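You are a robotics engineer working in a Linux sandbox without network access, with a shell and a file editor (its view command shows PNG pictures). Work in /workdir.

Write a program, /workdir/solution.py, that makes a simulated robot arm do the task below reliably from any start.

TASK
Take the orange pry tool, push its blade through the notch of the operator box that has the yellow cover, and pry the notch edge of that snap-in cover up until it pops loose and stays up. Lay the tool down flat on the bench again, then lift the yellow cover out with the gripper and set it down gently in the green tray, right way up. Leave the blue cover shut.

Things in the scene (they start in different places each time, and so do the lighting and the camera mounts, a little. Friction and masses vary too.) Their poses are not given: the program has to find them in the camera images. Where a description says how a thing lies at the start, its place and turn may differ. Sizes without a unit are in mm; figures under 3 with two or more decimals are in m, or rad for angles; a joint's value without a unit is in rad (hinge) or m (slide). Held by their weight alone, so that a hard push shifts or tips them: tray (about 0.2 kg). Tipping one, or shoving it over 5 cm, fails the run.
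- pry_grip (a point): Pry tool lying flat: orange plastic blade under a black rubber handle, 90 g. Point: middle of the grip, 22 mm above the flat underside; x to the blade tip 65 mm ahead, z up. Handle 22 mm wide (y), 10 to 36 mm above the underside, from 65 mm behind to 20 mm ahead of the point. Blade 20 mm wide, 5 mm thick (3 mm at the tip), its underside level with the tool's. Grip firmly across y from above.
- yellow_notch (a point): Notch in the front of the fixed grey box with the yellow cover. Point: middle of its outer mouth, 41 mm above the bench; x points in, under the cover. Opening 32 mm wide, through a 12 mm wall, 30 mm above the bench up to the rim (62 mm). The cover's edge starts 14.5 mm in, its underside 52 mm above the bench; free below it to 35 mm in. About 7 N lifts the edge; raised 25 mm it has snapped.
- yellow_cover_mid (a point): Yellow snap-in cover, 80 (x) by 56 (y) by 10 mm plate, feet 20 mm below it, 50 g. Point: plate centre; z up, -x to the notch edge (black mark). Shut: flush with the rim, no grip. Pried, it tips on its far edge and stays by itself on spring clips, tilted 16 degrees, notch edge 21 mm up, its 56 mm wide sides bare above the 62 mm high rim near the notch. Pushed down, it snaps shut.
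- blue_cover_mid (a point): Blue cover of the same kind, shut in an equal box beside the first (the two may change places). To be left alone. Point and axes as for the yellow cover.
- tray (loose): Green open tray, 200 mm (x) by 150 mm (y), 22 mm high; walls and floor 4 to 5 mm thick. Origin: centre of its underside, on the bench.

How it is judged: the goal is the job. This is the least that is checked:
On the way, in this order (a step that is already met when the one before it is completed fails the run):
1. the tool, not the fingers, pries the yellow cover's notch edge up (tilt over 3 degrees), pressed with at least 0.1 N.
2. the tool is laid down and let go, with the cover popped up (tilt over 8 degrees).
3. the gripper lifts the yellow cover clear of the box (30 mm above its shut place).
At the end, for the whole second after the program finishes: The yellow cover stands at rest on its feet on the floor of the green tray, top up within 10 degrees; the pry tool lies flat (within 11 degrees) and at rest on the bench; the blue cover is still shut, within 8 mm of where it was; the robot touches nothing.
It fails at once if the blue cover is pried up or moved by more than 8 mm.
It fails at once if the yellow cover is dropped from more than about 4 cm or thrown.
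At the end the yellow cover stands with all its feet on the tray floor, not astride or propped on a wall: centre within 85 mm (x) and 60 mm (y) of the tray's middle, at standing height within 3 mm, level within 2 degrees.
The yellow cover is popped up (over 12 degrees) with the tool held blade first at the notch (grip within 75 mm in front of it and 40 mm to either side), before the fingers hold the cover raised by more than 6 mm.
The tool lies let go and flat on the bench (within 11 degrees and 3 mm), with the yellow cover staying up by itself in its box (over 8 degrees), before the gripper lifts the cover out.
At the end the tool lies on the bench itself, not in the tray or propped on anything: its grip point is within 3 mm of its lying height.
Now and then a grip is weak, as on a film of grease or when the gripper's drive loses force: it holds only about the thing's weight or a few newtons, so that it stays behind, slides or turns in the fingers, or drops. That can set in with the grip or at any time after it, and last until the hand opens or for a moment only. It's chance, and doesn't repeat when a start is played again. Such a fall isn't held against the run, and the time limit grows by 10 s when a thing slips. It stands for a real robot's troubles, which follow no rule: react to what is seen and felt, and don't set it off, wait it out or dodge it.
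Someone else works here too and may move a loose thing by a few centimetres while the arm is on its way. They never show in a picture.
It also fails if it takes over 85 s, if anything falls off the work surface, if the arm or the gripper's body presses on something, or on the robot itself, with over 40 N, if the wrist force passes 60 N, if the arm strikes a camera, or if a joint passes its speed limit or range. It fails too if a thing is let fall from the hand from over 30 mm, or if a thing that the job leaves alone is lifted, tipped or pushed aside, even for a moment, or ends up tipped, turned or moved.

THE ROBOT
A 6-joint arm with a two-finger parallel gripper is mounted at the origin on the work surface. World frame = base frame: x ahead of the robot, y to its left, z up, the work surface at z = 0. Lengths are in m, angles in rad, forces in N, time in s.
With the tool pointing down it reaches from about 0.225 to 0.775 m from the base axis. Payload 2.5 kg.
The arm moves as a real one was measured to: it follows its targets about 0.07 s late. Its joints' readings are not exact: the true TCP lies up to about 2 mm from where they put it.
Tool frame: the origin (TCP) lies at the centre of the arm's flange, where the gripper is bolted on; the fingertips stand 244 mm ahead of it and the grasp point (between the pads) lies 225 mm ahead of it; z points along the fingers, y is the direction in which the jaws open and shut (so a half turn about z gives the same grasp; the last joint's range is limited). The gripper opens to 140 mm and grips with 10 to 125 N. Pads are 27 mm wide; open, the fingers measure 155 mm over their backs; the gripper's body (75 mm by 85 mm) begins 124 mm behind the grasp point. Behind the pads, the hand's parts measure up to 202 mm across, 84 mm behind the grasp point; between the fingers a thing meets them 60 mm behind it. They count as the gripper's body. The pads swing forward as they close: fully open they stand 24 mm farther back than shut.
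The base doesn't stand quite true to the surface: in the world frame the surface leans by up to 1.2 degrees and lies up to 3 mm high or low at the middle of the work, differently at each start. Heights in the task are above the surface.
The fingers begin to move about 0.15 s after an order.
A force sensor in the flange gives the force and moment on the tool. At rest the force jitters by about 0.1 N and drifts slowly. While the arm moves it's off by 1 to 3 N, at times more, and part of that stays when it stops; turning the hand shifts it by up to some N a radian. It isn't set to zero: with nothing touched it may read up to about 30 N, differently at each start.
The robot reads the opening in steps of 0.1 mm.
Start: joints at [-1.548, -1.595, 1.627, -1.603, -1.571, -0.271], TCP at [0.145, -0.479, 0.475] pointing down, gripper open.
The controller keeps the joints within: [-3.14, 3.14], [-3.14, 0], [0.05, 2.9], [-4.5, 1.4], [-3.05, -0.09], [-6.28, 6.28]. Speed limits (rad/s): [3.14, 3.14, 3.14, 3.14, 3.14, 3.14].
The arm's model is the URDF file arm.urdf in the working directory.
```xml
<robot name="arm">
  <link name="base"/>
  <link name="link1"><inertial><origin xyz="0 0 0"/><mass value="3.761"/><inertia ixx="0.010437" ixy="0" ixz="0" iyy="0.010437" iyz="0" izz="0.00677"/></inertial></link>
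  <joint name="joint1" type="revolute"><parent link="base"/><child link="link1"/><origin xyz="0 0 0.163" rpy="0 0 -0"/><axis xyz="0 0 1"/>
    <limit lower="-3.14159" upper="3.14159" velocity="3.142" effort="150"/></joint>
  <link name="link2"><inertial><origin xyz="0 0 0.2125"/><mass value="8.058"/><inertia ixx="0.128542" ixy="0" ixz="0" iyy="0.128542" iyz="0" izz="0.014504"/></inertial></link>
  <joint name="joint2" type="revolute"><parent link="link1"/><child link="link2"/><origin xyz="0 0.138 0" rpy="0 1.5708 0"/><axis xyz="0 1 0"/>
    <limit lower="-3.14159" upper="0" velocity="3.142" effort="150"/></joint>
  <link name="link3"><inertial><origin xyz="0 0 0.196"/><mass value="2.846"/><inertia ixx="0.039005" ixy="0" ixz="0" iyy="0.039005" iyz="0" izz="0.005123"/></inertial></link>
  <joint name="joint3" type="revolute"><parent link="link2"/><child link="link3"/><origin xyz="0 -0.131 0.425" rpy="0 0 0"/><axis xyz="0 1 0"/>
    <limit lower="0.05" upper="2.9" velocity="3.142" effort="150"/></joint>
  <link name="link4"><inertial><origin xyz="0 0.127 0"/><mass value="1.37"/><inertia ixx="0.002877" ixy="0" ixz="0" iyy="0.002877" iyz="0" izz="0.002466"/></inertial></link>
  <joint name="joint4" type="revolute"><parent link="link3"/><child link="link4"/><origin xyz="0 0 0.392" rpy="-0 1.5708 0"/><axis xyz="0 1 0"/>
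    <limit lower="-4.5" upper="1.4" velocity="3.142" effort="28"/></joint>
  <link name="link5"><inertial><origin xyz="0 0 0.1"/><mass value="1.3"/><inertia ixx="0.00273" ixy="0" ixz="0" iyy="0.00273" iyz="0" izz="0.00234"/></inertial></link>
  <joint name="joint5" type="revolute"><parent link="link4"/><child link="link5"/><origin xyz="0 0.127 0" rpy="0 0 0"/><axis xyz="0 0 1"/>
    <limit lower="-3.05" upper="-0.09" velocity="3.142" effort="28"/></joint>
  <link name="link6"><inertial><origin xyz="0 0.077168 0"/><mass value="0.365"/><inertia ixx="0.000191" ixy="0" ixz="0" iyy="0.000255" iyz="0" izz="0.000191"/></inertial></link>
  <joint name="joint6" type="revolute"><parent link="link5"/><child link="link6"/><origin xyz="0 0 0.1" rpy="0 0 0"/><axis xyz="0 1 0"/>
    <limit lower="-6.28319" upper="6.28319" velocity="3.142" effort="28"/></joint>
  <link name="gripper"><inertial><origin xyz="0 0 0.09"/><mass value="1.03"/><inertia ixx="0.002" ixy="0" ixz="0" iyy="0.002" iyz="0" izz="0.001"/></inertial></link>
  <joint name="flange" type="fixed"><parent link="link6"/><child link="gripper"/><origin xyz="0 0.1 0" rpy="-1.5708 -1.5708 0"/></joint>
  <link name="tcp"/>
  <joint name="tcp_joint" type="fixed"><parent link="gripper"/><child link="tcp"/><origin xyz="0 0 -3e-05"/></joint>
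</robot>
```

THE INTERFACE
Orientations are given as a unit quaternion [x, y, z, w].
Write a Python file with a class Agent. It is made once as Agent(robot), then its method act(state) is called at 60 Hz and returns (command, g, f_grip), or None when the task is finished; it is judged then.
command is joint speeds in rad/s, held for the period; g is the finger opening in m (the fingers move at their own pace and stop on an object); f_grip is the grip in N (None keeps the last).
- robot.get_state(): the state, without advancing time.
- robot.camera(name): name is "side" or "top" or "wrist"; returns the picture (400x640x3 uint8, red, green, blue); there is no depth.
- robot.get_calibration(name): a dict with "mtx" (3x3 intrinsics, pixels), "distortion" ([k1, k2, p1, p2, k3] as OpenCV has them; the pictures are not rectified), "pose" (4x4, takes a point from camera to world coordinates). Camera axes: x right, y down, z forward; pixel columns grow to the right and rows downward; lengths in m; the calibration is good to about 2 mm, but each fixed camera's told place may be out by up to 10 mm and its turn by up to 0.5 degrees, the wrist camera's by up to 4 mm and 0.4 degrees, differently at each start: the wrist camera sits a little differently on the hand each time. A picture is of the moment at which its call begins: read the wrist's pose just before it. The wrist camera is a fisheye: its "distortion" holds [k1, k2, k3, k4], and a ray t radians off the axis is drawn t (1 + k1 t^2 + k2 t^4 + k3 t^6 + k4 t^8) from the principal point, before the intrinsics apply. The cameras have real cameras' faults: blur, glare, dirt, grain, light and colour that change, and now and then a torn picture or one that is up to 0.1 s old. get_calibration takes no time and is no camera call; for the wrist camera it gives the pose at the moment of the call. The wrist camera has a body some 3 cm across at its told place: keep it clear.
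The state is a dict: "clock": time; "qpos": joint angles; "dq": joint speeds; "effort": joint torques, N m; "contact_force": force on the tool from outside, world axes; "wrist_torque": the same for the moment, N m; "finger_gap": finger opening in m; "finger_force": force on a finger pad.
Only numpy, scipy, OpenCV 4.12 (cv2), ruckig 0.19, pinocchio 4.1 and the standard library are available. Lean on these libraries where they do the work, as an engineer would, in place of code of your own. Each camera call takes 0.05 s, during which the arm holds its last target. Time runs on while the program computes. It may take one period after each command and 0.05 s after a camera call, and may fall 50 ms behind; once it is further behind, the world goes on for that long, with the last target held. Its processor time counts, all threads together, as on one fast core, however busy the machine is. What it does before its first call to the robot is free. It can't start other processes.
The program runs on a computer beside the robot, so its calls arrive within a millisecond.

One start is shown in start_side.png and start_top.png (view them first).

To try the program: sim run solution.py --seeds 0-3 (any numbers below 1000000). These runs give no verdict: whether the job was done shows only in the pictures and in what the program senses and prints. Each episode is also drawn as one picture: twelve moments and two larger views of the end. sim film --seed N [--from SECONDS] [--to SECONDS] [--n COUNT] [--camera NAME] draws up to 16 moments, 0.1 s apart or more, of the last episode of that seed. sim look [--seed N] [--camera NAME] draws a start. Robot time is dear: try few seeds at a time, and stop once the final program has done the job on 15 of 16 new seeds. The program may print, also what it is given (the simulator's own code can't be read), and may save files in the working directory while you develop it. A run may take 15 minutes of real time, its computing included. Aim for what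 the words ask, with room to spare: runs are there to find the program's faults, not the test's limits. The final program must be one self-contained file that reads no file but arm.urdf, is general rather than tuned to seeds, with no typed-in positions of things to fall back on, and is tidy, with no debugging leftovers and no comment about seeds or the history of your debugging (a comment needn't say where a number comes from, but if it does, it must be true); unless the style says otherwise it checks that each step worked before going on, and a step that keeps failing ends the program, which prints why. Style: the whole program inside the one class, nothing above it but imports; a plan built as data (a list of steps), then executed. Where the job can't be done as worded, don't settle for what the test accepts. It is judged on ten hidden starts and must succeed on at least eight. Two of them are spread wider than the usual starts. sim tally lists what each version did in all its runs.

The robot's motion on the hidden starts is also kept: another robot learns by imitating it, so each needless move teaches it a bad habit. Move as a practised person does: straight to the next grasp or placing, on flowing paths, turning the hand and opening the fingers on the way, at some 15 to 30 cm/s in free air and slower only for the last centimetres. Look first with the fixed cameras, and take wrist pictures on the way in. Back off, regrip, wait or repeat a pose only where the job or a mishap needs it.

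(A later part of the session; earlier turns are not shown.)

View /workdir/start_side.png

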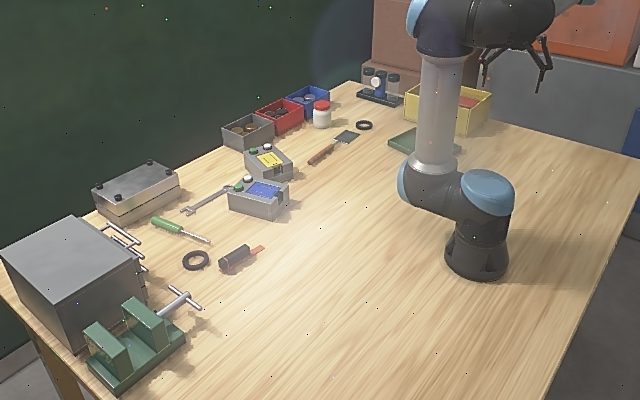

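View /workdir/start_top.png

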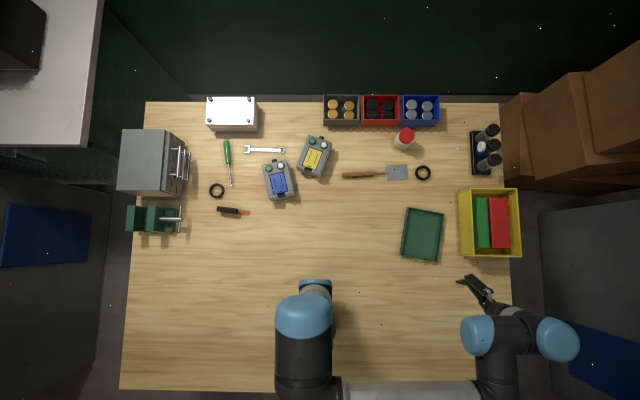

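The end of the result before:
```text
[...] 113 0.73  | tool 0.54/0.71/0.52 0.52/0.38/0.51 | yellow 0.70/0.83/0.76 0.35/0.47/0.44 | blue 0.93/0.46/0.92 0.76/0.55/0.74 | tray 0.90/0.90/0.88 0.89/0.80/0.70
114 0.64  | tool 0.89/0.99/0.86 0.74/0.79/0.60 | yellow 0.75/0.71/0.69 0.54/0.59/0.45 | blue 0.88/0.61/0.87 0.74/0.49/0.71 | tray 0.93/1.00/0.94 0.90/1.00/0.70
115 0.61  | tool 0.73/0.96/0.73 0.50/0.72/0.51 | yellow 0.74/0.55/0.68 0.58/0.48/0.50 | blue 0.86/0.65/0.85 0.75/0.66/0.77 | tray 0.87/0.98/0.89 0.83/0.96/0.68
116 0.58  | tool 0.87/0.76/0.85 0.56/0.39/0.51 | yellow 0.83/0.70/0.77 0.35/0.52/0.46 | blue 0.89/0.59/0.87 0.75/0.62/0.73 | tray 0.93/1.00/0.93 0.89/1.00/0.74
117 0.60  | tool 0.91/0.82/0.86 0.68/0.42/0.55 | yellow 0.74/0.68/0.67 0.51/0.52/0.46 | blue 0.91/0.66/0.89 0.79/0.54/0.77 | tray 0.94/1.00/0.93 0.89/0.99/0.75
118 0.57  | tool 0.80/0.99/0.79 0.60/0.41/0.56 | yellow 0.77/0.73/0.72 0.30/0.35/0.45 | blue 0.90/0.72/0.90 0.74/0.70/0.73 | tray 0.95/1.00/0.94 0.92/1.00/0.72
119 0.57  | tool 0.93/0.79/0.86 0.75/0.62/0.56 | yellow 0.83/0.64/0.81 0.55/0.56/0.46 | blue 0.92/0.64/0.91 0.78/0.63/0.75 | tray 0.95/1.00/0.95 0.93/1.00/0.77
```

View /tmp/z0.png

View /tmp/z1.png

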